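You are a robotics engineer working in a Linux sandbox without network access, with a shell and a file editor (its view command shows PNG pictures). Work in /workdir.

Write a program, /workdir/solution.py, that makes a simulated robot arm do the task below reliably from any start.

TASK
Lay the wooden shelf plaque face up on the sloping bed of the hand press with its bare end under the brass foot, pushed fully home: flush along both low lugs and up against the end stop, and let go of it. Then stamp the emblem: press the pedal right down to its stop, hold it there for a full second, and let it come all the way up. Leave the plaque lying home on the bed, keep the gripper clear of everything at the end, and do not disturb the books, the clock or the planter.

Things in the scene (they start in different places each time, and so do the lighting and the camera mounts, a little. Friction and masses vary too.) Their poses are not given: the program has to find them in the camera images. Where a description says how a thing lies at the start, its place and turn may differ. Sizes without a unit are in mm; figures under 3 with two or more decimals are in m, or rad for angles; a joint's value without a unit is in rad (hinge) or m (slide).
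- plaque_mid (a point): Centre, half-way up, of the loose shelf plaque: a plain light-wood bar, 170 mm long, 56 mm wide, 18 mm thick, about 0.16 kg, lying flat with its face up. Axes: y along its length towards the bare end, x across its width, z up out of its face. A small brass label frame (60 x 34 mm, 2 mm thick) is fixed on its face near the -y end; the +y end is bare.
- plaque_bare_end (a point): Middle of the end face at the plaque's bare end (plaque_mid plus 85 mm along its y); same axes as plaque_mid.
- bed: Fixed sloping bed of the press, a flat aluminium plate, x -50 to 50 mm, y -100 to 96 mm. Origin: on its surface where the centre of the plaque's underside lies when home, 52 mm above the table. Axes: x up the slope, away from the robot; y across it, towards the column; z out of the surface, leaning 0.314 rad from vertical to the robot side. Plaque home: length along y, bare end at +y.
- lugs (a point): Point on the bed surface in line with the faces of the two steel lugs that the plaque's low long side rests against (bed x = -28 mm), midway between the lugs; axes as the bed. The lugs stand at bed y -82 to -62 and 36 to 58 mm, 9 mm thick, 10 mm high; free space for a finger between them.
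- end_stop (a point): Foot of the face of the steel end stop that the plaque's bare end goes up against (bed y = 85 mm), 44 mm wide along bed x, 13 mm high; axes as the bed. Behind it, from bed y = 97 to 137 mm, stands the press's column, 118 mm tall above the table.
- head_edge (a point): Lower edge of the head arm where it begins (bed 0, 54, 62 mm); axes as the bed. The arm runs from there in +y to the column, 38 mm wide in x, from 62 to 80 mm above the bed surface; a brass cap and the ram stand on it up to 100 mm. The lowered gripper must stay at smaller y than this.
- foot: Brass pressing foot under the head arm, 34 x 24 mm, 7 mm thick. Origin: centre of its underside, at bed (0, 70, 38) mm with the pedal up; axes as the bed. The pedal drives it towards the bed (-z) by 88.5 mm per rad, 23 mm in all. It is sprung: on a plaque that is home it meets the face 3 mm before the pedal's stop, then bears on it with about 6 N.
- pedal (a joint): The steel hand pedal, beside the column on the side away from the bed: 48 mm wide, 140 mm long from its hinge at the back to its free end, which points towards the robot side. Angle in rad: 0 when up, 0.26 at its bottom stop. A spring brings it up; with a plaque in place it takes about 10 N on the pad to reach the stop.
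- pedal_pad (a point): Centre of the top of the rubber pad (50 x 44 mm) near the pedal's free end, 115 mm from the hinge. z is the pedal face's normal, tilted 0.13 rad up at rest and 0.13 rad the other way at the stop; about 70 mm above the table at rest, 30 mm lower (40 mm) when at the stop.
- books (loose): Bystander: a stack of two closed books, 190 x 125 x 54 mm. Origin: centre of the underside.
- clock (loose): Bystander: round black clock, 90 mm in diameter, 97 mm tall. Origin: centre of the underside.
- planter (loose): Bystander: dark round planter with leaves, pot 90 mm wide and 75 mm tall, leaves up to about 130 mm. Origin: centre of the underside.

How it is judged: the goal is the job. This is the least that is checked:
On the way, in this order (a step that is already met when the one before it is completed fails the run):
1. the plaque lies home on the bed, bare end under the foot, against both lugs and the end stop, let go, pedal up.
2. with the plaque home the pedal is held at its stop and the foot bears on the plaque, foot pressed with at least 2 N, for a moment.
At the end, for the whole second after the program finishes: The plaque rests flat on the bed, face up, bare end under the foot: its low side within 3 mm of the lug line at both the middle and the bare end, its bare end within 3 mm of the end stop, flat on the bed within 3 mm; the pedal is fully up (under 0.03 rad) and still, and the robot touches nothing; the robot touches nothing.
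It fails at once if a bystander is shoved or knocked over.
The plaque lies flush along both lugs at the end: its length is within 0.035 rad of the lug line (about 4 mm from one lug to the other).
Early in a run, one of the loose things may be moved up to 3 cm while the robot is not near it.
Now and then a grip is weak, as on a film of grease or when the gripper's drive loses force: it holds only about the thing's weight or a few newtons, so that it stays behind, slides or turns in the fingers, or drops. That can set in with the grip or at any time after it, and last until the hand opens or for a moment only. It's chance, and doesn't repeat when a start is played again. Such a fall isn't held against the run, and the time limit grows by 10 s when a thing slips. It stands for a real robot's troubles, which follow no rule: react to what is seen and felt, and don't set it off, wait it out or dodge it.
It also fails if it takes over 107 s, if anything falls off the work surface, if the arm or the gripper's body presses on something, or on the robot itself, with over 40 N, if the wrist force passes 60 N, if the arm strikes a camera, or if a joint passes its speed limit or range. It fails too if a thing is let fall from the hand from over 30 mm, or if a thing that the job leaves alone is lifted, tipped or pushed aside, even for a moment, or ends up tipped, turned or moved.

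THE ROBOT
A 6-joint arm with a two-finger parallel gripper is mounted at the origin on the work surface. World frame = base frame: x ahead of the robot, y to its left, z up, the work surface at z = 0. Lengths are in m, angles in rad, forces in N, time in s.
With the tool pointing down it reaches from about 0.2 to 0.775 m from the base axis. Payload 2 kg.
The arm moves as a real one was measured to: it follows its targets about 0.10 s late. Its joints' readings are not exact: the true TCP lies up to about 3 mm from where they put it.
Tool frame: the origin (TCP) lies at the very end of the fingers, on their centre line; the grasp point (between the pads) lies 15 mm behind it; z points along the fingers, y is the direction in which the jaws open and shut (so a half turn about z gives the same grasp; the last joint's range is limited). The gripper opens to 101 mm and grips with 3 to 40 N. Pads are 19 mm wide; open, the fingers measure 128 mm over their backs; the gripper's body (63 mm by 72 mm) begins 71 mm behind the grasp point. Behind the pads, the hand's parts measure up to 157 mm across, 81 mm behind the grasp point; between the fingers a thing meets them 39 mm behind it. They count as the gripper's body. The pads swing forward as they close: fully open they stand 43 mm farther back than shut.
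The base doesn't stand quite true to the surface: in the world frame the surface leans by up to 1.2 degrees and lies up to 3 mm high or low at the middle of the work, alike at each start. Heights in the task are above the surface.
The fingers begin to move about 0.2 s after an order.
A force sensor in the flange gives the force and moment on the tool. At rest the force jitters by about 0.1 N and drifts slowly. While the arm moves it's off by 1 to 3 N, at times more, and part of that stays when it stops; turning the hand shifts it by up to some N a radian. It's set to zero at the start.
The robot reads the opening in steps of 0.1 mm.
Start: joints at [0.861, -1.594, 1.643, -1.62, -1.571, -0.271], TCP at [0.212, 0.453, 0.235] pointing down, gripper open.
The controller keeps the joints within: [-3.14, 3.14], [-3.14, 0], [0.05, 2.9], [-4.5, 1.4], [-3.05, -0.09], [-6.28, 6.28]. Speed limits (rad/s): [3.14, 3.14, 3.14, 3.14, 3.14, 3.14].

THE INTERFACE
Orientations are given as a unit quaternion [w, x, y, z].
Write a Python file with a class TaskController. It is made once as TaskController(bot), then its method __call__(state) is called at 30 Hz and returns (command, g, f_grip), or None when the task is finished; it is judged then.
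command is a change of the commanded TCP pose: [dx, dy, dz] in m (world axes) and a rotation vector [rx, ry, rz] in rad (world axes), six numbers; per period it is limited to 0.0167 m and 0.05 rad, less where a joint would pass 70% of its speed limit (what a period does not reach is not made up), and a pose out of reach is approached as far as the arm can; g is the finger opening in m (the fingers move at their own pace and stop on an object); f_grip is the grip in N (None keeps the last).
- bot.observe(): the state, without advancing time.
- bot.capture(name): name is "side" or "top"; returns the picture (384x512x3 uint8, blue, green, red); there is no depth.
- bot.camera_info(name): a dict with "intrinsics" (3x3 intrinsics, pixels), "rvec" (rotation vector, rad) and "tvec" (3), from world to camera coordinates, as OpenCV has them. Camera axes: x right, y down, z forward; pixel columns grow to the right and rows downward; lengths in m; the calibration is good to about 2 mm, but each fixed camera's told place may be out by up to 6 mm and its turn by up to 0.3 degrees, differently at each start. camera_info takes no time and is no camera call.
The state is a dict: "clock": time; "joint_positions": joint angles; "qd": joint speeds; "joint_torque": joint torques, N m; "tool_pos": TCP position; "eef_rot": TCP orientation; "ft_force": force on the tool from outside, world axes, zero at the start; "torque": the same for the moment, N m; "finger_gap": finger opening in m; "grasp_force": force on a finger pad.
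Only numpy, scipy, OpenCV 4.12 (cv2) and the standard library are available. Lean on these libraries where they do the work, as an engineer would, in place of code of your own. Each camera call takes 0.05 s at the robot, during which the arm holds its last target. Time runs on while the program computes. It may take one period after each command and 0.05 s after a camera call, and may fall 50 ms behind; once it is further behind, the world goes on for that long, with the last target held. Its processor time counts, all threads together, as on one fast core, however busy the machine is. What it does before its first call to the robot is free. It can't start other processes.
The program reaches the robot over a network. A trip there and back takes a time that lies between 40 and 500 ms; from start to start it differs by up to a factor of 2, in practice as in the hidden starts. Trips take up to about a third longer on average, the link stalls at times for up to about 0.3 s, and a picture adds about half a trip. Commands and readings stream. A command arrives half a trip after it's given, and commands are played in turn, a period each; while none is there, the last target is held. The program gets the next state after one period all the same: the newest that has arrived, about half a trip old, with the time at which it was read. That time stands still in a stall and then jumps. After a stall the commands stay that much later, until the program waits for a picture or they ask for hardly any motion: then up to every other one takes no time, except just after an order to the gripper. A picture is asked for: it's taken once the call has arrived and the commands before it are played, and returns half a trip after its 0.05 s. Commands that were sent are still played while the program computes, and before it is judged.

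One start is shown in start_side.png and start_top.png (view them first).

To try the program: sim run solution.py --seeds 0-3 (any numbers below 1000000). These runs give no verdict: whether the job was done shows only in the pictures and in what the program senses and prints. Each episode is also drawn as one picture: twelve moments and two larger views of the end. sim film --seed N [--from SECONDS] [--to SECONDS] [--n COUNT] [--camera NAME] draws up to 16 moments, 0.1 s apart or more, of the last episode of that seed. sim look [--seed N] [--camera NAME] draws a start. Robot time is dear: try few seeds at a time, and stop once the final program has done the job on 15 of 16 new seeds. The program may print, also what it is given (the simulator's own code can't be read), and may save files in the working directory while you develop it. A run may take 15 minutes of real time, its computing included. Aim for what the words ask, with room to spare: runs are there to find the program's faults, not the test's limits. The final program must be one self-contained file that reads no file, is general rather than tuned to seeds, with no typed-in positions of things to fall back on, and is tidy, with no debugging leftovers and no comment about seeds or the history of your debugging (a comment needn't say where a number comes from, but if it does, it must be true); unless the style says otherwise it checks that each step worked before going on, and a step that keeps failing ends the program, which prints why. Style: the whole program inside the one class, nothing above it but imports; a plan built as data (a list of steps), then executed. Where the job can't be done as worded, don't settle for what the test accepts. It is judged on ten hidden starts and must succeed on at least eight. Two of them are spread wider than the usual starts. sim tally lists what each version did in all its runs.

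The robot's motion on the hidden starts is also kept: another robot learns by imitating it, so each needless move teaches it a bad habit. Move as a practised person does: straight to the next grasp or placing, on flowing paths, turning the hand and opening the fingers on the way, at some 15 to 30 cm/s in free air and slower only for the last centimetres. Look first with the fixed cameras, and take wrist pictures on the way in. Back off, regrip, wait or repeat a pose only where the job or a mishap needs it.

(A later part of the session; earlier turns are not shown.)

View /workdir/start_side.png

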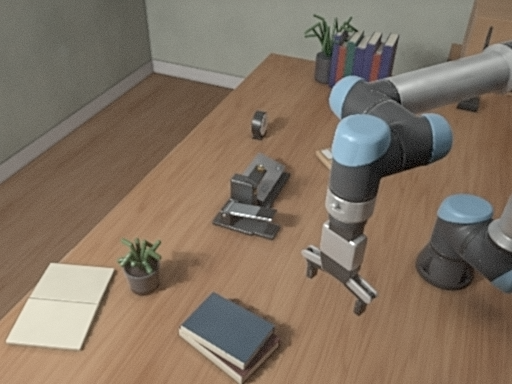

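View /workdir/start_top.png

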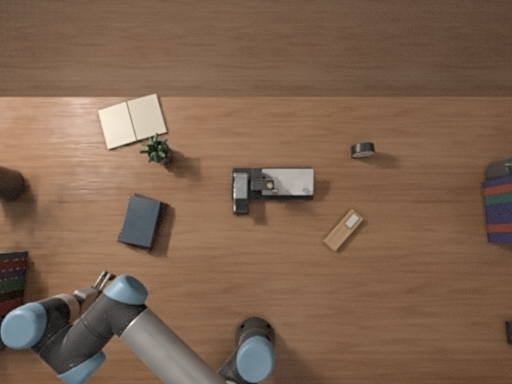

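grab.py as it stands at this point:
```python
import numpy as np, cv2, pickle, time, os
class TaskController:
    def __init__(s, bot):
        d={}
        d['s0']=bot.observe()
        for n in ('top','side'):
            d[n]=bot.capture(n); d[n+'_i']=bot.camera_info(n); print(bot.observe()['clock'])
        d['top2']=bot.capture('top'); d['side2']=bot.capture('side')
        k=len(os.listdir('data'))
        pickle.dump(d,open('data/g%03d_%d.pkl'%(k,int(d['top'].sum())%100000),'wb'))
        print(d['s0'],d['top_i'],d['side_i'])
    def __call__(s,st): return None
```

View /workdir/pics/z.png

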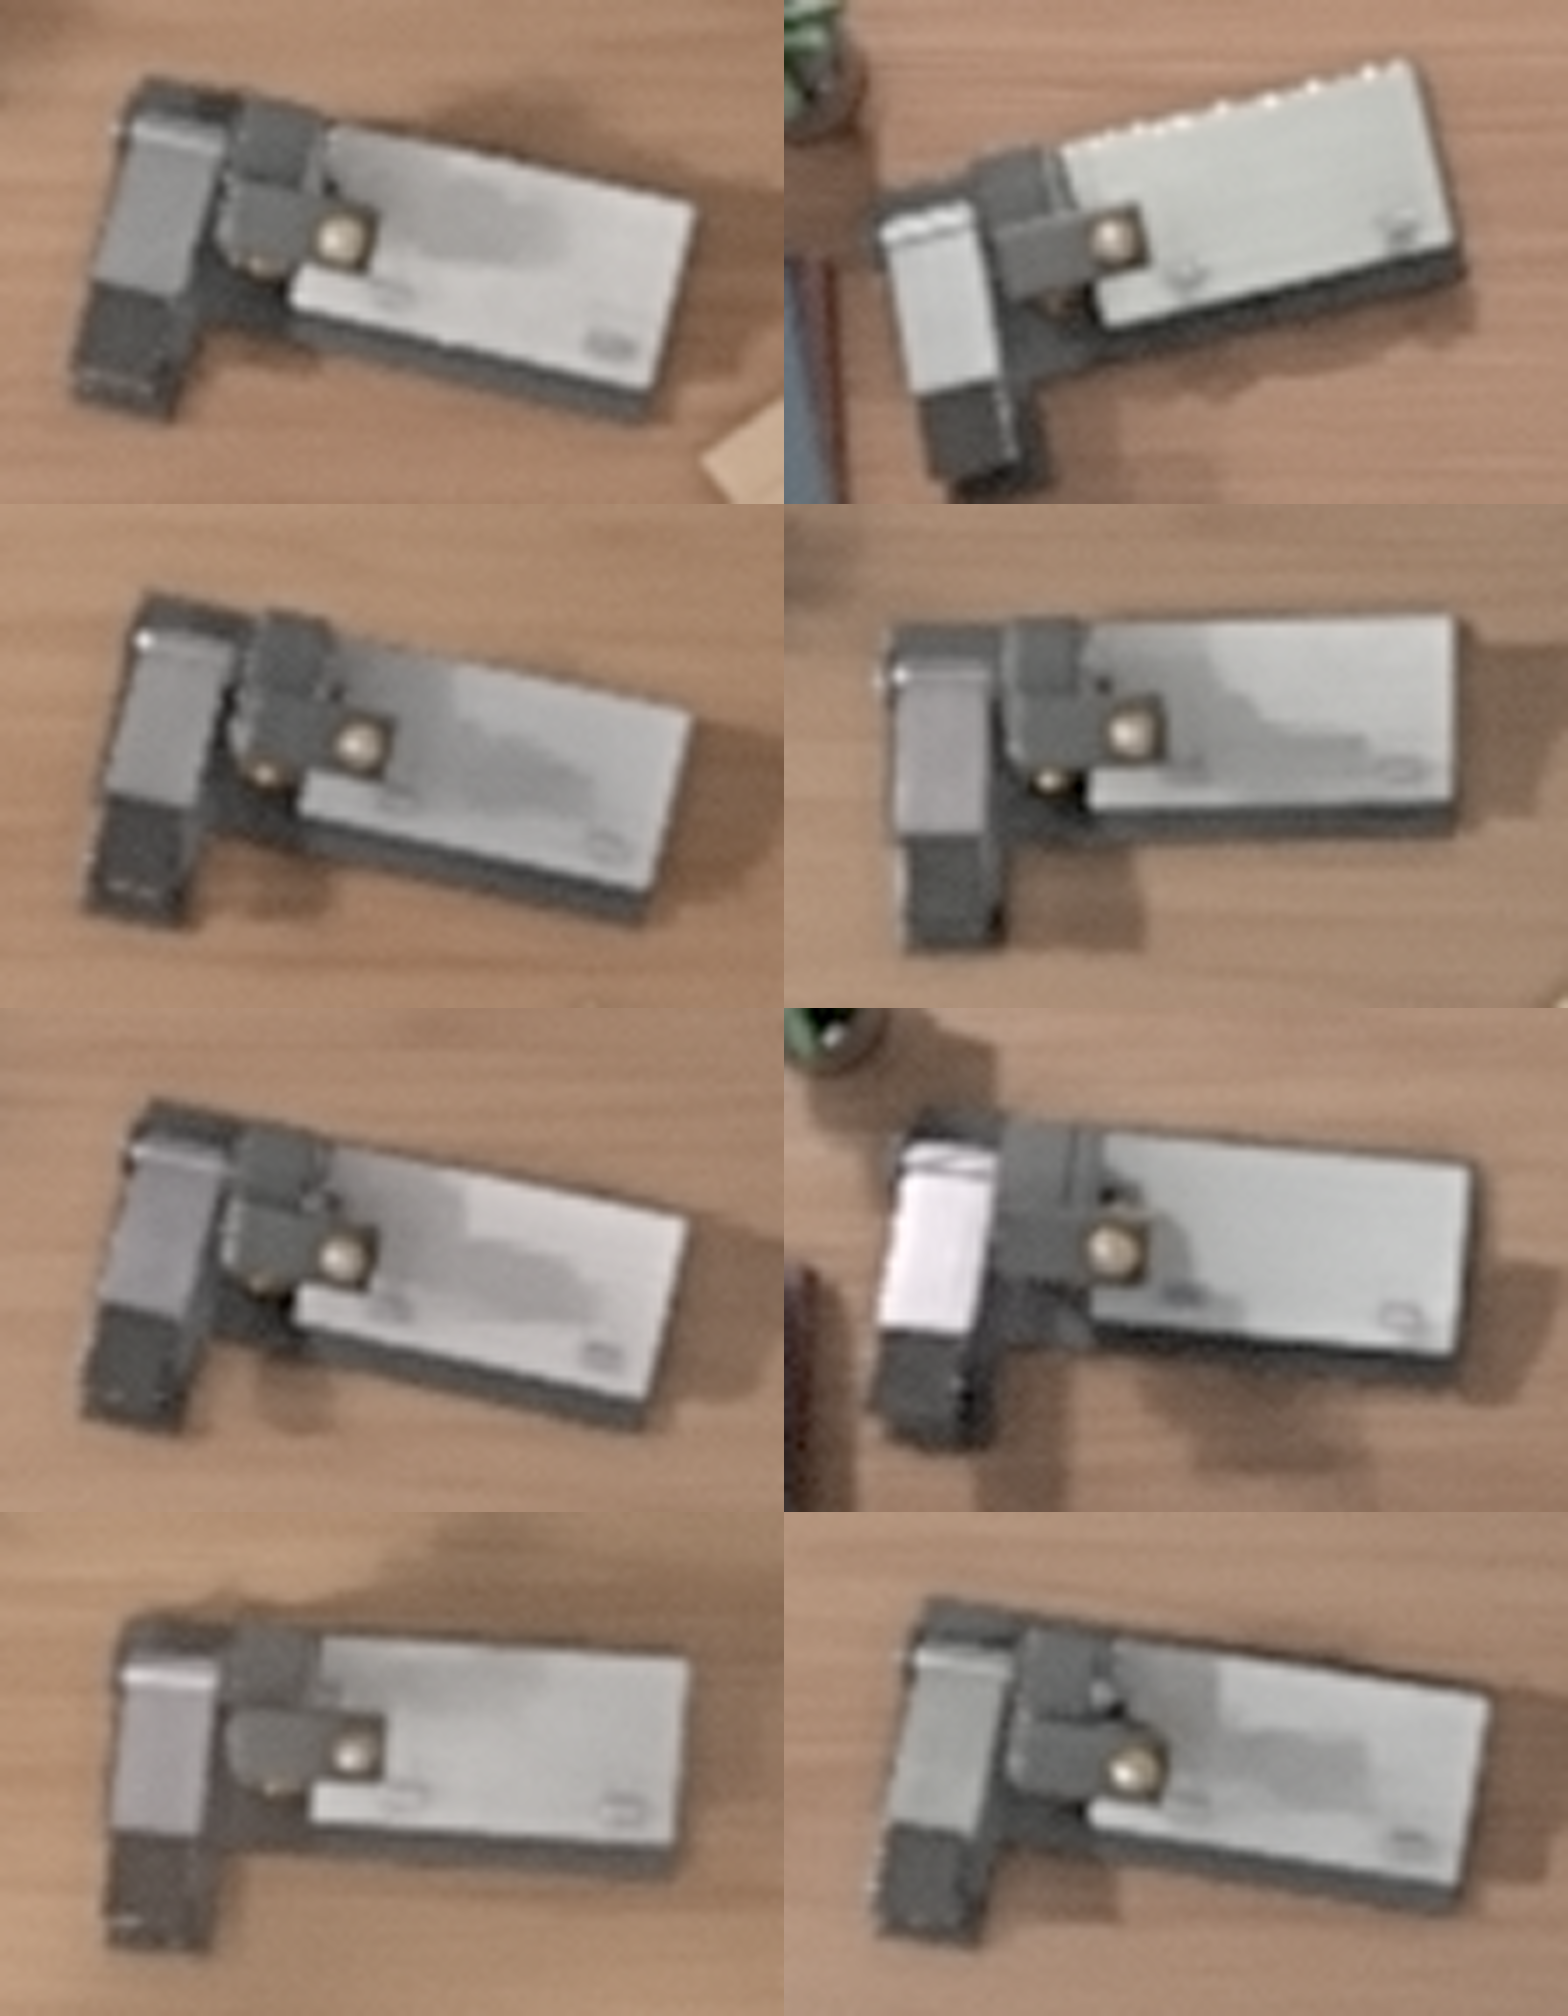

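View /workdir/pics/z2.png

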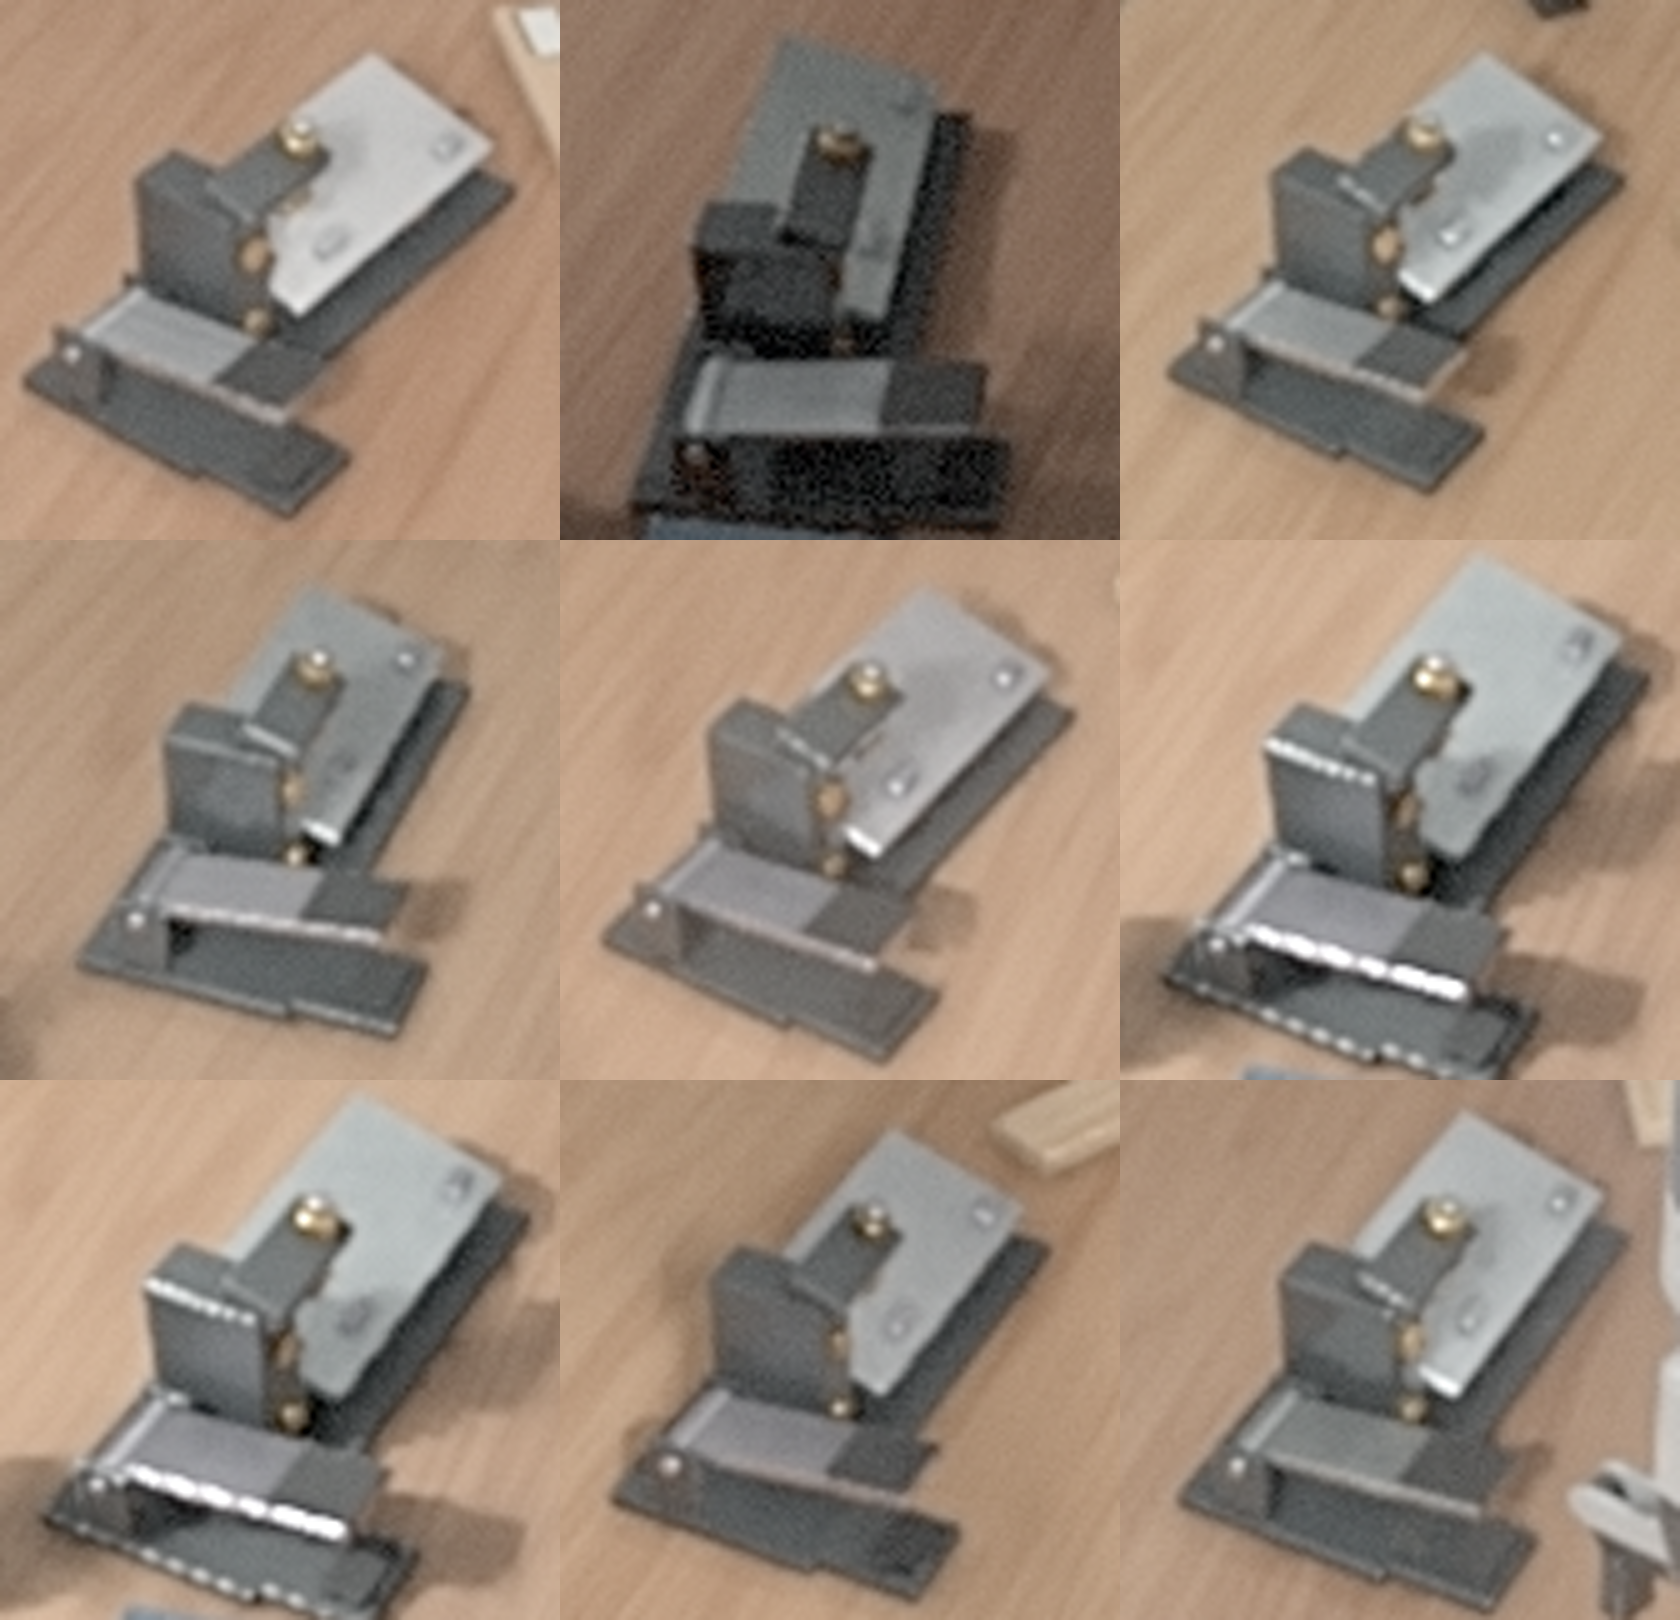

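```bash
cd /workdir; cat > probe.py <<'E'
import numpy as np, cv2, pickle, os
from scipy.spatial.transform import Rotation as Rot
class TaskController:
    def __init__(s, bot):
        s.bot=bot; s.st=bot.observe(); s.p=s.st['tool_pos'].copy(); s.g=0.0; s.log=[]; s.gen=s.run(); s.tag=0; s.ims=[]
        q=s.st['eef_rot']; s.R=Rot.from_quat(q,scalar_first=True)
    def __call__(s,st):
        s.st=st
        s.log.append((s.tag,st['clock'],*s.p,*st['tool_pos'],*st['ft_force'],st['finger_gap'],s.g,st['grasp_force']))
        c=next(s.gen,None)
        if c is None:
            pickle.dump((np.array(s.log),s.ims),open('data/p%d.pkl'%len([f for f in os.listdir('data') if f[0]=='p']),'wb')); return None
        s.p=s.p+c[:3]
        return c,s.g,20
    def move(s,p,v=0.25,R=None):
        p0=s.p.copy(); d=np.array(p)-p0; n=int(max(8,1.57*np.linalg.norm(d)/v*30))
        rv=np.zeros(3) if R is None else (R*s.R.inv()).as_rotvec()
        if R is not None: s.R=R
        u=np.diff(.5-.5*np.cos(np.linspace(0,np.pi,n+1)))
        for a in u: yield np.r_[d*a,rv*a]
    def wait(s,n):
        for i in range(n): yield np.zeros(6)
    def touch(s):
        yield from s.wait(14)
        s.tag+=1
        f0=s.st['ft_force'].copy()
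        while s.st['ft_force'][2]-f0[2]<6 and s.p[2]>-0.05:
            lead=s.st['tool_pos'][2]-s.p[2]
            yield np.r_[0,0,-np.clip(0.003-lead,0,0.0004),0,0,0]
        yield from s.wait(12)
        print(s.g,s.st['finger_gap'],s.p.round(4),s.st['tool_pos'].round(4),(s.st['ft_force']-f0).round(1),s.st['clock'])
        s.tag+=1
    def run(s):
        R=Rot.from_matrix([[0,1,0],[1,0,0],[0,0,-1]])
        yield from s.move([0.3,0.15,0.12],R=R)
        for xy in [(0.3,0.15),(0.3,-0.35),(0.5,-0.45),(0.35,-0.08)]:
            yield from s.move([*xy,0.06]); yield from s.move([*xy,0.013]); yield from s.touch(); yield from s.move([*xy,0.06])
        for g,z in [(0.056,0.004),(0.08,-0.008)]:
            s.g=g; yield from s.wait(20)
            s.ims.append((s.st,s.bot.capture('side'),s.bot.camera_info('side')))
            yield from s.move([*xy,z+0.004]); yield from s.touch(); yield from s.move([*xy,0.04])
E
sim run probe.py --seeds 3
```

```text
seed 3: stopped at 5.83 s: the force at the wrist passed 60 N (5.83 s)
  peaks (forces smoothed over 0.04 s; joint_speed as a share of its limit): {'wrist_N': 62.37, 'joint_speed': 0.3}
seed 3 drawn, picture: /workdir/pics/film_9_3.png
1 run
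```

View /workdir/pics/film_9_3.png

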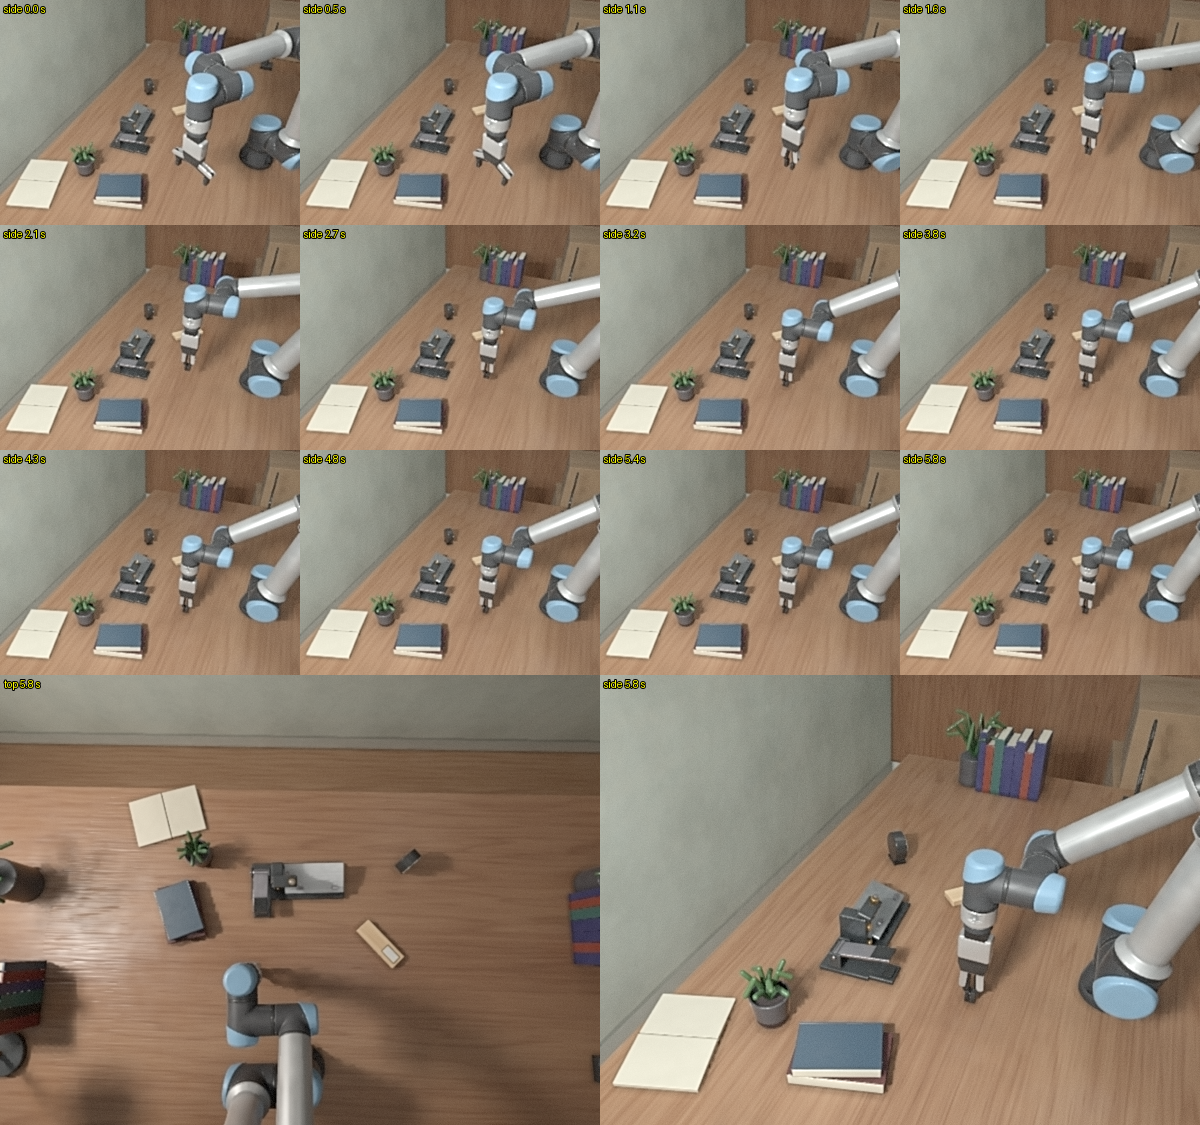

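```bash
cd /workdir; python3 - <<'E'
s=open('probe.py').read()
s=s.replace("0.003-lead,0,0.0004","0.001-lead,0,0.00012").replace("f0[2]<6","f0[2]<3")
s=s.replace("        if c is None:\n            pickle.dump((np.array(s.log),s.ims),open('data/p%d.pkl'%len([f for f in os.listdir('data') if f[0]=='p']),'wb')); return None",
"        if c is None or (st['ft_force'][2]>5): pickle.dump((np.array(s.log),s.ims),open('data/p.pkl','wb'))\n        if c is None: return None")
s=s.replace("[(0.3,0.15),(0.3,-0.35),(0.5,-0.45),(0.35,-0.08)]","[(0.3,0.15),(0.42,-0.42),(0.6,-0.22),(0.38,-0.05)]").replace("[*xy,0.06]","[*xy,0.12 if xy[0]>.4 else 0.07]").replace("0.013","0.009")
s=s.replace("(0.056,0.004),(0.08,-0.008)","(0.056,-0.007),(0.08,-0.018)").replace("z+0.004","z+zt+0.004").replace("        for g,z in","            zt=s.st['tool_pos'][2]\n        zt=s.zt\n        for g,z in").replace("        s.tag+=1\n    def run","        s.tag+=1; s.zt=s.p[2]\n    def run")
open('probe.py','w').write(s)
E
sim run probe.py --seeds 3
```

```text
seed 3: ran (54.66 s)
  peaks (forces smoothed over 0.04 s; joint_speed as a share of its limit): {'wrist_N': 37.38, 'joint_speed': 0.3}
  printed:
    0.0 0.000131 [ 0.3     0.15   -0.0008] [ 3.003e-01  1.500e-01 -1.000e-04] [-12.5  -1.6  32.6] 8.475
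    0.0 0.0 [ 0.42  -0.42  -0.004] [ 0.4201 -0.4201 -0.0031] [-4.2  6.8 16.9] 20.8083
    0.0 -0.0 [ 0.6    -0.22   -0.0022] [ 0.6002 -0.22   -0.0013] [-4.5  2.8 13.4] 30.55
    0.0 0.0 [ 0.38   -0.05   -0.0019] [ 0.3803 -0.0501 -0.0011] [-10.8   5.1  31.1] 39.9417
    0.056 0.05606800000000001 [ 0.38   -0.05   -0.0114] [ 0.3802 -0.0501 -0.0107] [-10.3   4.4  24.1] 46.3167
    0.08 0.08017200000000001 [ 0.38   -0.05   -0.0227] [ 0.3802 -0.0501 -0.022 ] [-12.6   4.6  25.6] 52.575
seed 3 drawn, picture: /workdir/pics/film_10_3.png
1 run
```

```bash
cd /workdir; python3 - <<'E'
import pickle,numpy as np
np.set_printoptions(suppress=True,linewidth=200,precision=2)
L,_=pickle.load(open('data/p.pkl','rb'))
for t in (1,5,9):
    A=L[L[:,0]==t][-26:]
    print(t);print(np.c_[A[:,1],A[:,4]*1e3,A[:,7]*1e3,A[:,8:11]])
print(np.c_[L[:70:3,1],L[:70:3,2:8]*1e3,L[:70:3,8:11],L[:70:3,11]*1e3])
E
```

```text
1
[[  7.64   0.02   0.99  -0.96  -0.1   -0.28]
 [  7.67  -0.01   0.98  -0.79   0.09   0.  ]
 [  7.71  -0.02   0.91  -0.81   0.07   0.08]
 [  7.73  -0.09   0.88  -0.63  -0.15   0.03]
 [  7.78  -0.12   0.77  -0.79  -0.22  -0.33]
 [  7.81  -0.23   0.69  -0.97  -0.13  -0.16]
 [  7.83  -0.31   0.65  -0.65   0.03  -0.35]
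 [  7.88  -0.35   0.56  -0.65  -0.     0.06]
 [  7.9   -0.44   0.51  -0.91   0.05  -0.02]
 [  7.95  -0.49   0.36  -0.8    0.11  -0.11]
 [  7.98  -0.61   0.27  -0.84   0.13  -0.26]
 [  8.02  -0.73   0.22  -0.77   0.1    0.  ]
 [  8.05  -0.78   0.18  -0.7    0.01   0.51]
 [  8.07  -0.82   0.13  -1.04  -0.03   1.75]
 [  8.12  -0.82   0.1   -1.64  -0.34   3.01]
 [  8.14  -0.82   0.08  -1.98  -0.07   3.68]
 [  8.18  -0.82   0.08  -2.22  -0.24   4.44]
 [  8.22  -0.82   0.07  -3.    -0.31   6.21]
 [  8.24  -0.82   0.02  -3.82  -0.46   8.27]
 [  8.28  -0.82   0.02  -5.38  -0.49  11.61]
 [  8.32  -0.82  -0.01  -6.7   -1.    14.82]
 [  8.35  -0.82  -0.03  -7.61  -1.01  17.6 ]
 [  8.38  -0.82  -0.05  -8.73  -1.1   19.59]
 [  8.42  -0.82  -0.07 -10.73  -1.52  24.48]
 [  8.45  -0.82  -0.1  -12.57  -1.64  28.75]
 [  8.47  -0.82  -0.1  -13.59  -1.88  31.1 ]]
5
[[29.72 -1.37 -0.44 -0.3   0.38  0.04]
 [29.75 -1.44 -0.52 -0.1   0.35  0.04]
 [29.77 -1.52 -0.57 -0.37  0.56  0.1 ]
 [29.81 -1.57 -0.63 -0.56  0.28  0.04]
 [29.84 -1.63 -0.72 -0.6   0.37  0.1 ]
 [29.87 -1.72 -0.78 -0.51  0.48  0.17]
 [29.92 -1.78 -0.9  -0.3   0.34  0.37]
 [29.95 -1.9  -0.93 -0.35  0.32  0.16]
 [29.97 -1.93 -0.97 -0.39  0.23  0.49]
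 [30.02 -1.97 -1.03 -0.4   0.25  0.45]
 [30.03 -2.03 -1.06 -0.38  0.55  0.46]
 [30.08 -2.06 -1.14 -0.44  0.5   0.11]
 [30.11 -2.14 -1.17 -0.34  0.33  0.84]
 [30.15 -2.17 -1.18 -1.13  0.68  2.13]
 [30.18 -2.17 -1.21 -1.13  0.8   2.97]
 [30.22 -2.17 -1.23 -1.7   1.08  3.95]
 [30.24 -2.17 -1.23 -1.79  1.23  4.57]
 [30.28 -2.17 -1.27 -2.16  1.36  5.58]
 [30.29 -2.17 -1.27 -2.54  1.39  5.37]
 [30.34 -2.17 -1.26 -2.89  1.71  7.1 ]
 [30.38 -2.17 -1.3  -3.52  2.06  8.47]
 [30.41 -2.17 -1.31 -3.99  2.28  8.97]
 [30.45 -2.17 -1.32 -4.15  2.34  9.8 ]
 [30.48 -2.17 -1.34 -4.49  2.48 10.42]
 [30.52 -2.17 -1.36 -4.94  2.86 10.99]
 [30.55 -2.17 -1.34 -5.06  2.7  11.76]]
9
[[ 45.49 -10.69  -9.78  -0.82   0.53  -0.26]
 [ 45.52 -10.78  -9.79  -0.91   0.62  -0.23]
 [ 45.56 -10.79  -9.86  -0.97   0.46  -0.16]
 [ 45.59 -10.86  -9.9   -0.95   0.61  -0.26]
 [ 45.6  -10.9   -9.91  -1.08   0.44  -0.32]
 [ 45.66 -10.91  -9.94  -0.98   0.54  -0.18]
 [ 45.69 -10.94  -9.98  -0.87   0.56  -0.2 ]
 [ 45.73 -10.98 -10.03  -0.96   0.31  -0.53]
 [ 45.76 -11.03 -10.09  -0.88   0.52  -0.38]
 [ 45.77 -11.09 -10.12  -1.05   0.39  -0.42]
 [ 45.82 -11.12 -10.19  -0.85   0.47  -0.05]
 [ 45.85 -11.19 -10.3   -0.7    0.55  -0.17]
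 [ 45.89 -11.3  -10.43  -0.91   0.61   0.05]
 [ 45.92 -11.42 -10.49  -2.65   1.22   4.33]
 [ 45.96 -11.42 -10.53  -4.3    1.76   7.84]
 [ 45.98 -11.42 -10.55  -4.83   2.17   9.09]
 [ 46.02 -11.42 -10.56  -5.76   2.35  10.63]
 [ 46.05 -11.42 -10.56  -6.53   2.47  12.18]
 [ 46.09 -11.42 -10.59  -7.41   3.    12.97]
 [ 46.12 -11.42 -10.62  -7.55   2.8   13.88]
 [ 46.15 -11.42 -10.59  -8.     2.91  14.56]
 [ 46.17 -11.42 -10.63  -8.36   3.12  15.52]
 [ 46.21 -11.42 -10.66  -9.08   3.35  16.93]
 [ 46.26 -11.42 -10.65 -10.05   3.74  19.08]
 [ 46.29 -11.42 -10.68 -10.76   3.89  20.86]
 [ 46.32 -11.42 -10.69 -11.8    4.47  22.59]]
[[  0.   212.4  452.64 234.99 212.4  452.64 234.99   0.     0.     0.   100.74]
 [  0.   212.89 450.95 234.35 212.4  452.64 234.99   0.     0.     0.   100.74]
 [  0.02 214.35 445.92 232.43 212.42 452.63 235.01   0.08  -0.13  -0.04 100.74]
 [  0.12 216.74 437.66 229.29 212.42 452.63 234.99  -0.24   0.    -0.02 100.74]
 [  0.21 220.01 426.35 225.   212.42 452.63 235.    -0.15   0.01   0.19 100.74]
 [  0.31 224.09 412.25 219.64 212.55 452.27 234.87   0.     0.53  -0.12 100.74]
 [  0.42 228.89 395.67 213.34 213.32 449.55 233.79  -0.57   0.96  -0.55  99.56]
 [  0.51 234.3  376.98 206.24 214.72 444.69 231.94  -0.94  -0.3    0.31  93.14]
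 [  0.61 240.2  356.6  198.5  217.23 436.14 228.71  -0.85   0.8    0.49  82.79]
 [  0.72 246.45 334.99 190.29 220.93 423.44 223.9   -0.55   1.08  -0.64  68.12]
 [  0.8  252.93 312.63 181.79 224.42 411.47 219.38  -0.36   0.8   -1.21  54.63]
 [  0.91 259.47 290.01 173.2  229.68 393.37 212.53  -0.12   1.55  -0.85  36.55]
 [  1.02 265.95 267.65 164.7  235.67 372.86 204.75  -0.42   1.3   -0.74  22.79]
 [  1.11 272.2  246.04 156.49 241.16 354.03 197.63   0.82   0.26  -0.96  11.14]
 [  1.22 278.1  225.66 148.75 247.97 330.53 188.71  -0.77   0.13  -0.94   0.13]
 [  1.32 283.51 206.97 141.65 254.47 308.12 180.19  -0.73   0.25   0.09  -0.  ]
 [  1.42 288.31 190.39 135.35 261.   285.59 171.63   0.14   0.17  -0.21  -0.  ]
 [  1.51 292.39 176.29 129.99 266.87 265.24 163.88  -1.05  -0.71  -1.32  -0.  ]
 [  1.61 295.66 164.99 125.69 273.05 243.8  155.71  -1.34  -0.44   1.05  -0.  ]
 [  1.71 298.05 156.72 122.55 278.87 223.66 148.05   0.26  -0.11   0.26  -0.  ]
 [  1.82 299.51 151.69 120.64 284.6  203.81 140.51  -0.39  -0.08  -0.66  -0.  ]
 [  1.91 300.   150.   120.   288.83 188.99 134.83  -0.49  -0.55  -1.11  -0.  ]
 [  2.02 300.   150.   107.5  293.09 174.19 129.23  -0.9    0.94   0.07  -0.  ]
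 [  2.11 300.   150.    82.5  295.93 164.27 125.44  -1.6    0.19   0.03  -0.  ]]
```

```bash
cd /workdir; cat > grab.py <<'E'
import numpy as np, cv2, pickle, time, os, glob
class TaskController:
    def __init__(s, bot):
        d={}
        for n in ('top','side'):
            d[n]=bot.capture(n); d[n+'_i']=bot.camera_info(n)
        pickle.dump(d,open('data/g%03d_%d.pkl'%(len(glob.glob('data/g*')),int(d['top'].sum())%100000),'wb'))
    def __call__(s,st): return None
E
sim run grab.py --seeds 8-27 | tail -2
python3 - <<'E'
import pickle,glob,cv2,numpy as np
D=[pickle.load(open(f,'rb')) for f in sorted(glob.glob('data/g*.pkl'))]
im=[d['top'][90:300,90:430] for d in D[8:]]
cv2.imwrite('pics/z.png',np.vstack([np.hstack(im[i:i+4]) for i in range(0,20,4)]))
E
```

View /workdir/pics/z.png

```text
  peaks (forces smoothed over 0.04 s; joint_speed as a share of its limit): {'wrist_N': 0.04, 'joint_speed': 0.0}
20 run
```

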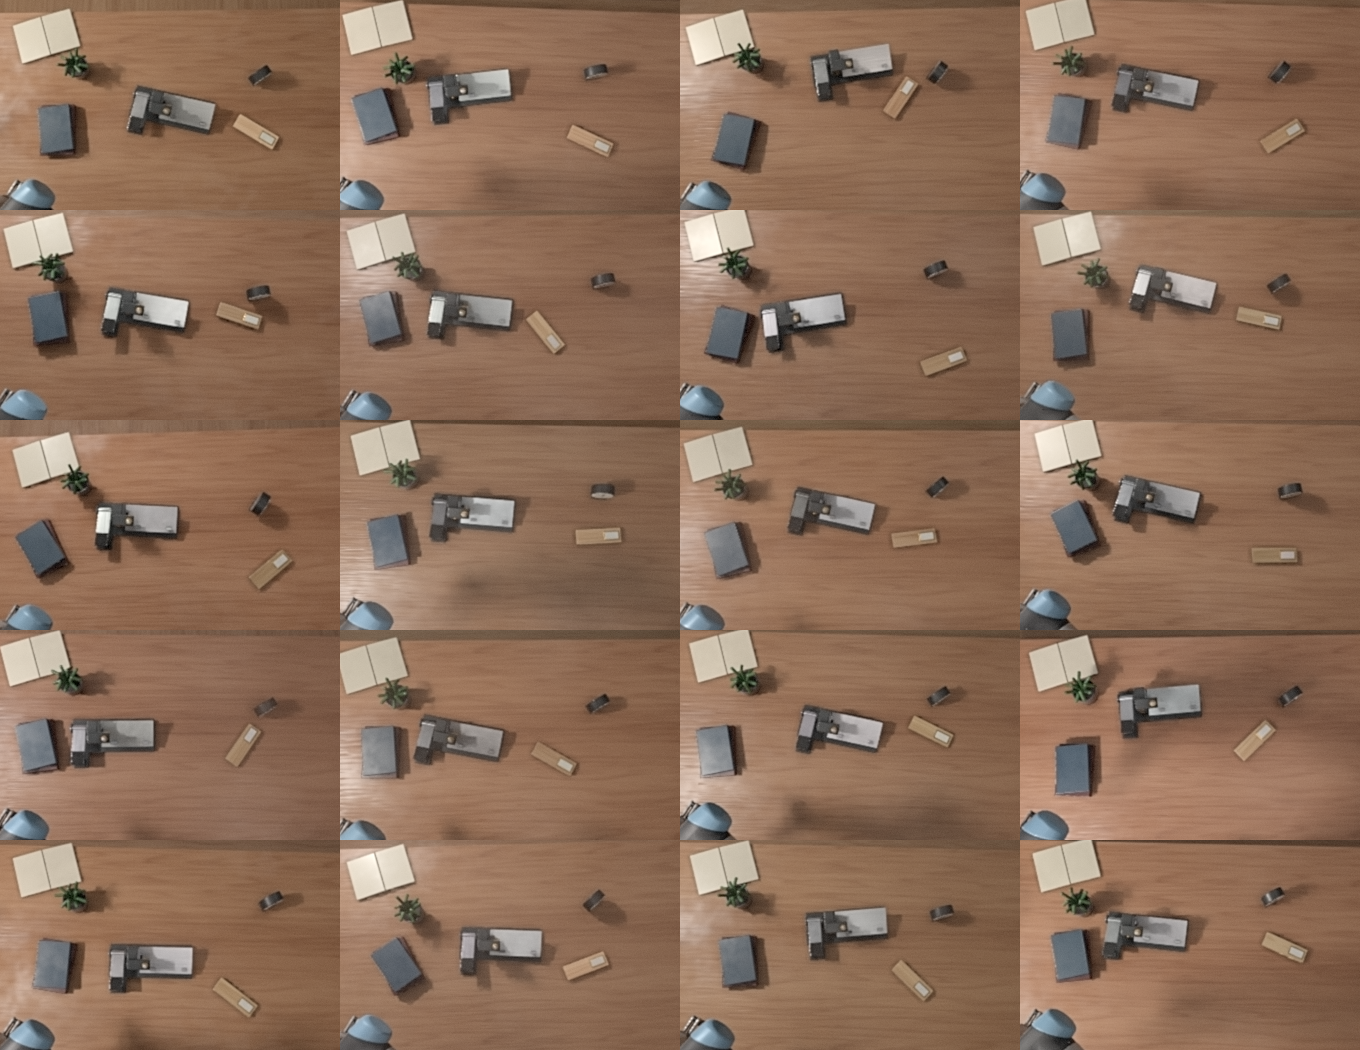

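```bash
cd /workdir; cat > per.py <<'E'
import pickle,glob,cv2,numpy as np,time
from scipy.spatial.transform import Rotation as Rot
from scipy.optimize import least_squares
np.set_printoptions(suppress=True,linewidth=200,precision=3)
D=[pickle.load(open(f,'rb')) for f in sorted(glob.glob('data/g*.pkl'))]
def view(d,n):
    i=d[n+'_i']; R=cv2.Rodrigues(i['rvec'])[0]
    return dict(img=d[n].astype(np.float32),P=i['intrinsics']@np.c_[R,i['tvec']],eye=-R.T@i['tvec'])
def pose(p,rv):
    T=np.eye(4);T[:3,:3]=Rot.from_rotvec(rv).as_matrix();T[:3,3]=p;return T
def proj(v,X):
    h=X@v['P'][:,:3].T+v['P'][:,3]; return h[...,:2]/h[...,2:]
def rect(v,T,x0,y0,w,h,s):
    H=v['P']@T@np.array([[s,0,x0],[0,s,y0],[0,0,0],[0,0,1]])
    return cv2.warpPerspective(v['img'],H,(w,h),flags=cv2.INTER_LINEAR|cv2.WARP_INVERSE_MAP,borderMode=cv2.BORDER_REPLICATE)
def bedT(x,y,a,z=0): return pose([x,y,.052+z],[0,0,a])@pose([0,0,0],[0,-.314,0])
def stencil(boxes,a,s,r):
    g=np.arange(-r,r+1)*s; X,Y=np.meshgrid(g,g); u=np.cos(a)*X+np.sin(a)*Y; w=-np.sin(a)*X+np.cos(a)*Y
    k=np.zeros(X.shape,np.float32)
    for x0,x1,y0,y1,val in boxes: k[(u>=x0)&(u<=x1)&(w>=y0)&(w<=y1)]=val
    return k
def coarse_press(v):
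    s=.006; im=rect(v,pose([0,0,.05],[0,0,0]),.1,-.6,130,200,s)
    grey=np.clip(1-np.abs(np.log((im[...,2]+5)/(im[...,0]+5)))/.45,0,1); b=np.log(im[...,0]+10); best=(-9,)
    for a in np.arange(-1.5,1.51,.1):
        k=stencil([(-.09,.07,-.125,.23,-1),(-.135,-.07,.12,.23,-1),(-.06,.045,-.1,.2,1),(-.11,0,.15,.2,1)],a,s,45)
        k[k>0]/=k[k>0].sum();k[k<0]/=-k[k<0].sum()
        k2=stencil([(-.062,.06,-.115,.135,-1),(-.045,.045,-.098,.06,1)],a,s,45)
        k2[k2>0]/=k2[k2>0].sum();k2[k2<0]/=-k2[k2<0].sum()
        sc=cv2.filter2D(grey,-1,k)+.5*np.minimum(cv2.filter2D(b,-1,k2),1)
        _,m,_,l=cv2.minMaxLoc(sc); best=max(best,(m,.1+l[0]*s,-.6+l[1]*s,a))
    return best
def fit(views,edges,place,x0,radii=(4,2,1.5)):
    # edges: (a,b,outward dir, channel weights) ; bright inside
    x=np.array(x0,float)
    for r in radii:
        T=place(x); obs=[]
        for v in views:
            for a,b,o,wt in edges[v['n']]:
                a,b,o=map(np.array,(a,b,o)); n=max(1,int(np.linalg.norm(b-a)/.02)); t=(np.arange(n*5)+.5)/(n*5)
                X=a+t[:,None]*(b-a); W=X@T[:3,:3].T+T[:3,3]; u=proj(v,W); d=u[-1]-u[0]; nn=np.array([d[1],-d[0]])/np.linalg.norm(d)
                if (proj(v,W[0]+T[:3,:3]@o*.002)-u[0])@nn<0: nn=-nn
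                off=np.arange(-r-.5,r+.51,.125); m=(u[:,None]+off[:,None]*nn).astype(np.float32)
                pr=(cv2.remap(v['img'],m,None,cv2.INTER_CUBIC)@np.array(wt,np.float32)).reshape(n,5,-1).mean(1)
                g=pr[:,:-8]-pr[:,8:]; k=g.argmax(1)
                for j in range(n):
                    if g[j,k[j]]>4 and 0<k[j]<g.shape[1]-1: obs.append((v,X[j*5+2],nn,u[j*5+2]@nn+off[k[j]+4]))
        def res(x):
            T=place(x); return np.array([proj(v,T[:3,:3]@X+T[:3,3])@nn-c for v,X,nn,c in obs])
        o=least_squares(res,x,loss='cauchy',f_scale=.3,x_scale=.01); x=o.x
    return x,o.fun
B=(1,0,0)
BED=[((.05,-.095,0),(.05,.07,0),(1,0,0),B),((-.05,-.095,0),(-.05,.09,0),(-1,0,0),B),((-.045,-.1,0),(.045,-.1,0),(0,-1,0),B),((-.048,.096,0),(-.038,.096,0),(0,1,0),B)]
if __name__=='__main__':
    out=[]
    for i,d in enumerate(D):
        t=view(d,'top');t['n']='top';s=view(d,'side');s['n']='side'
        c=coarse_press(t); E=dict(top=BED,side=BED[:3])
        x,r=fit([t],E,lambda x:bedT(*x),c[1:]); x2,r2=fit([s],E,lambda x:bedT(*x),x)
        print(i,np.array(c),x,len(r),np.median(abs(r)).round(2),'side-top',((x2-x)*1000).round(1),len(r2),np.median(abs(r2)).round(2)); out.append((x,x2))
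    pickle.dump(out,open('data/beds.pk','wb'))
    o=np.array(out);print((o[:,1]-o[:,0]).mean(0)*1e3,(o[:,1]-o[:,0]).std(0)*1e3)
    ims=[]
    for n,k in (('top',0),('side',1)):
      for z in (.07,.008):
        A=np.mean([rect(view(d,n),pose([*x[k][:2],z],[0,0,x[k][2]]),-.16,-.14,560,800,.0005) for d,x in zip(D,out)],0)
        A=(255*(A/255)**.7).astype(np.uint8)
        for g in range(0,800,40): cv2.line(A,(0,g),(560,g),(0,255,0) if g==280 else (255,255,0),1) if g%80==40 else 0
        for g in range(0,560,80): cv2.line(A,(g,0),(g,800),(0,255,0) if g==320 else (255,255,0),1)
        ims.append(A)
    cv2.imwrite('pics/z.png',np.hstack(ims[:3]))
E
python3 per.py
```

View /workdir/pics/z.png

```text
0 [ 0.983  0.61  -0.036 -0.2  ] [ 0.608 -0.039 -0.242] 22 0.14 side-top [-11.7  11.9   1.8] 18 0.07
1 [0.98 0.61 0.15 0.2 ] [0.613 0.149 0.221] 22 0.16 side-top [2.4 0.3 1.2] 18 0.11
2 [ 0.97   0.628 -0.09  -0.2  ] [ 0.627 -0.086 -0.206] 22 0.1 side-top [-1.   9.   7.6] 18 0.17
3 [ 0.942  0.616 -0.03   0.   ] [ 0.615 -0.031  0.04 ] 22 0.12 side-top [-0.1 -1.4 11.5] 19 0.16
4 [ 1.003  0.58  -0.036 -0.2  ] [ 0.577 -0.032 -0.212] 22 0.1 side-top [-2.1  3.6  3.2] 19 0.1
5 [ 1.045  0.562  0.132 -0.1  ] [ 0.565  0.132 -0.113] 22 0.2 side-top [-0.5  6.2  5.7] 20 0.28
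6 [ 0.94   0.616 -0.03   0.   ] [ 0.611 -0.03  -0.06 ] 22 0.11 side-top [2.  0.1 9.3] 20 0.21
7 [ 1.022  0.484 -0.006 -0.1  ] [ 0.481 -0.006 -0.137] 22 0.22 side-top [-0.7  7.3  6.4] 20 0.13
8 [ 0.984  0.508 -0.072 -0.2  ] [ 0.508 -0.071 -0.231] 22 0.15 side-top [12.5  1.3  4.5] 20 0.09
9 [0.968 0.604 0.06  0.1  ] [0.607 0.061 0.144] 22 0.12 side-top [-2.4 -3.7  0.2] 21 0.14
10 [ 0.959  0.712 -0.084  0.1  ] [ 0.719 -0.088  0.134] 22 0.1 side-top [-8.5 12.8 26.6] 16 0.31
11 [ 0.972  0.58   0.042 -0.2  ] [ 0.578  0.045 -0.179] 22 0.11 side-top [-4.5 14.5  2.7] 20 0.13
12 [ 1.137  0.55   0.012 -0.2  ] [ 0.551  0.01  -0.162] 22 0.26 side-top [ 4.6 -2.3 13.6] 21 0.38
13 [ 0.925  0.556  0.078 -0.1  ] [ 0.554  0.081 -0.125] 22 0.19 side-top [-12.2  -5.1  14.1] 21 0.13
14 [1.079 0.526 0.102 0.2  ] [0.527 0.098 0.184] 22 0.13 side-top [4.2 6.3 1.6] 17 0.16
15 [ 0.895  0.628  0.006 -0.2  ] [ 0.622  0.004 -0.23 ] 22 0.05 side-top [-6.7  5.   4.5] 18 0.12
16 [ 1.079  0.568  0.06  -0.1  ] [ 0.567  0.061 -0.08 ] 22 0.14 side-top [9.3 1.7 1.7] 20 0.15
17 [ 0.933  0.574  0.084 -0.1  ] [ 0.57   0.088 -0.067] 22 0.21 side-top [  8.  -11.4  12.6] 20 0.26
18 [ 0.983  0.604 -0.018 -0.2  ] [ 0.601 -0.016 -0.216] 22 0.11 side-top [-2.   2.6  3.5] 20 0.24
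19 [ 1.033  0.61   0.066 -0.2  ] [ 0.609  0.066 -0.213] 22 0.08 side-top [-2.6 10.6  4.8] 21 0.19
20 [0.923 0.532 0.12  0.   ] [0.528 0.121 0.01 ] 22 0.18 side-top [6.2 0.6 7.5] 21 0.25
21 [ 0.846  0.538  0.096 -0.2  ] [ 0.538  0.099 -0.208] 22 0.13 side-top [-2211.1  1137.1    -1. ] 0 nan
22 [ 1.049  0.538 -0.042 -0.2  ] [ 0.537 -0.041 -0.194] 22 0.23 side-top [-0.7  6.9 14.3] 20 0.13
23 [0.955 0.664 0.054 0.1  ] [0.667 0.051 0.075] 22 0.25 side-top [-3.3  5.7  0.5] 20 0.12
24 [1.088 0.478 0.018 0.   ] [0.475 0.02  0.002] 22 0.14 side-top [  7.5 -10.1  12.5] 20 0.18
25 [ 0.963  0.52  -0.042 -0.1  ] [ 0.516 -0.043 -0.066] 22 0.12 side-top [ 0.7  4.  -4.5] 21 0.14
26 [ 1.016  0.61  -0.054  0.1  ] [ 0.609 -0.054  0.099] 22 0.09 side-top [10.  -4.2  7.2] 16 0.25
27 [ 0.997  0.568  0.102 -0.1  ] [ 0.567  0.104 -0.083] 22 0.21 side-top [-8.5  5.3 -7.3] 20 0.09
[-78.967  43.378   5.939] [410.38  210.576   6.708]
numpy/_core/fromnumeric.py:3860: RuntimeWarning: Mean of empty slice.
  return _methods._mean(a, axis=axis, dtype=dtype,
numpy/_core/_methods.py:144: RuntimeWarning: invalid value encountered in scalar divide
  ret = ret.dtype.type(ret / rcount)
```

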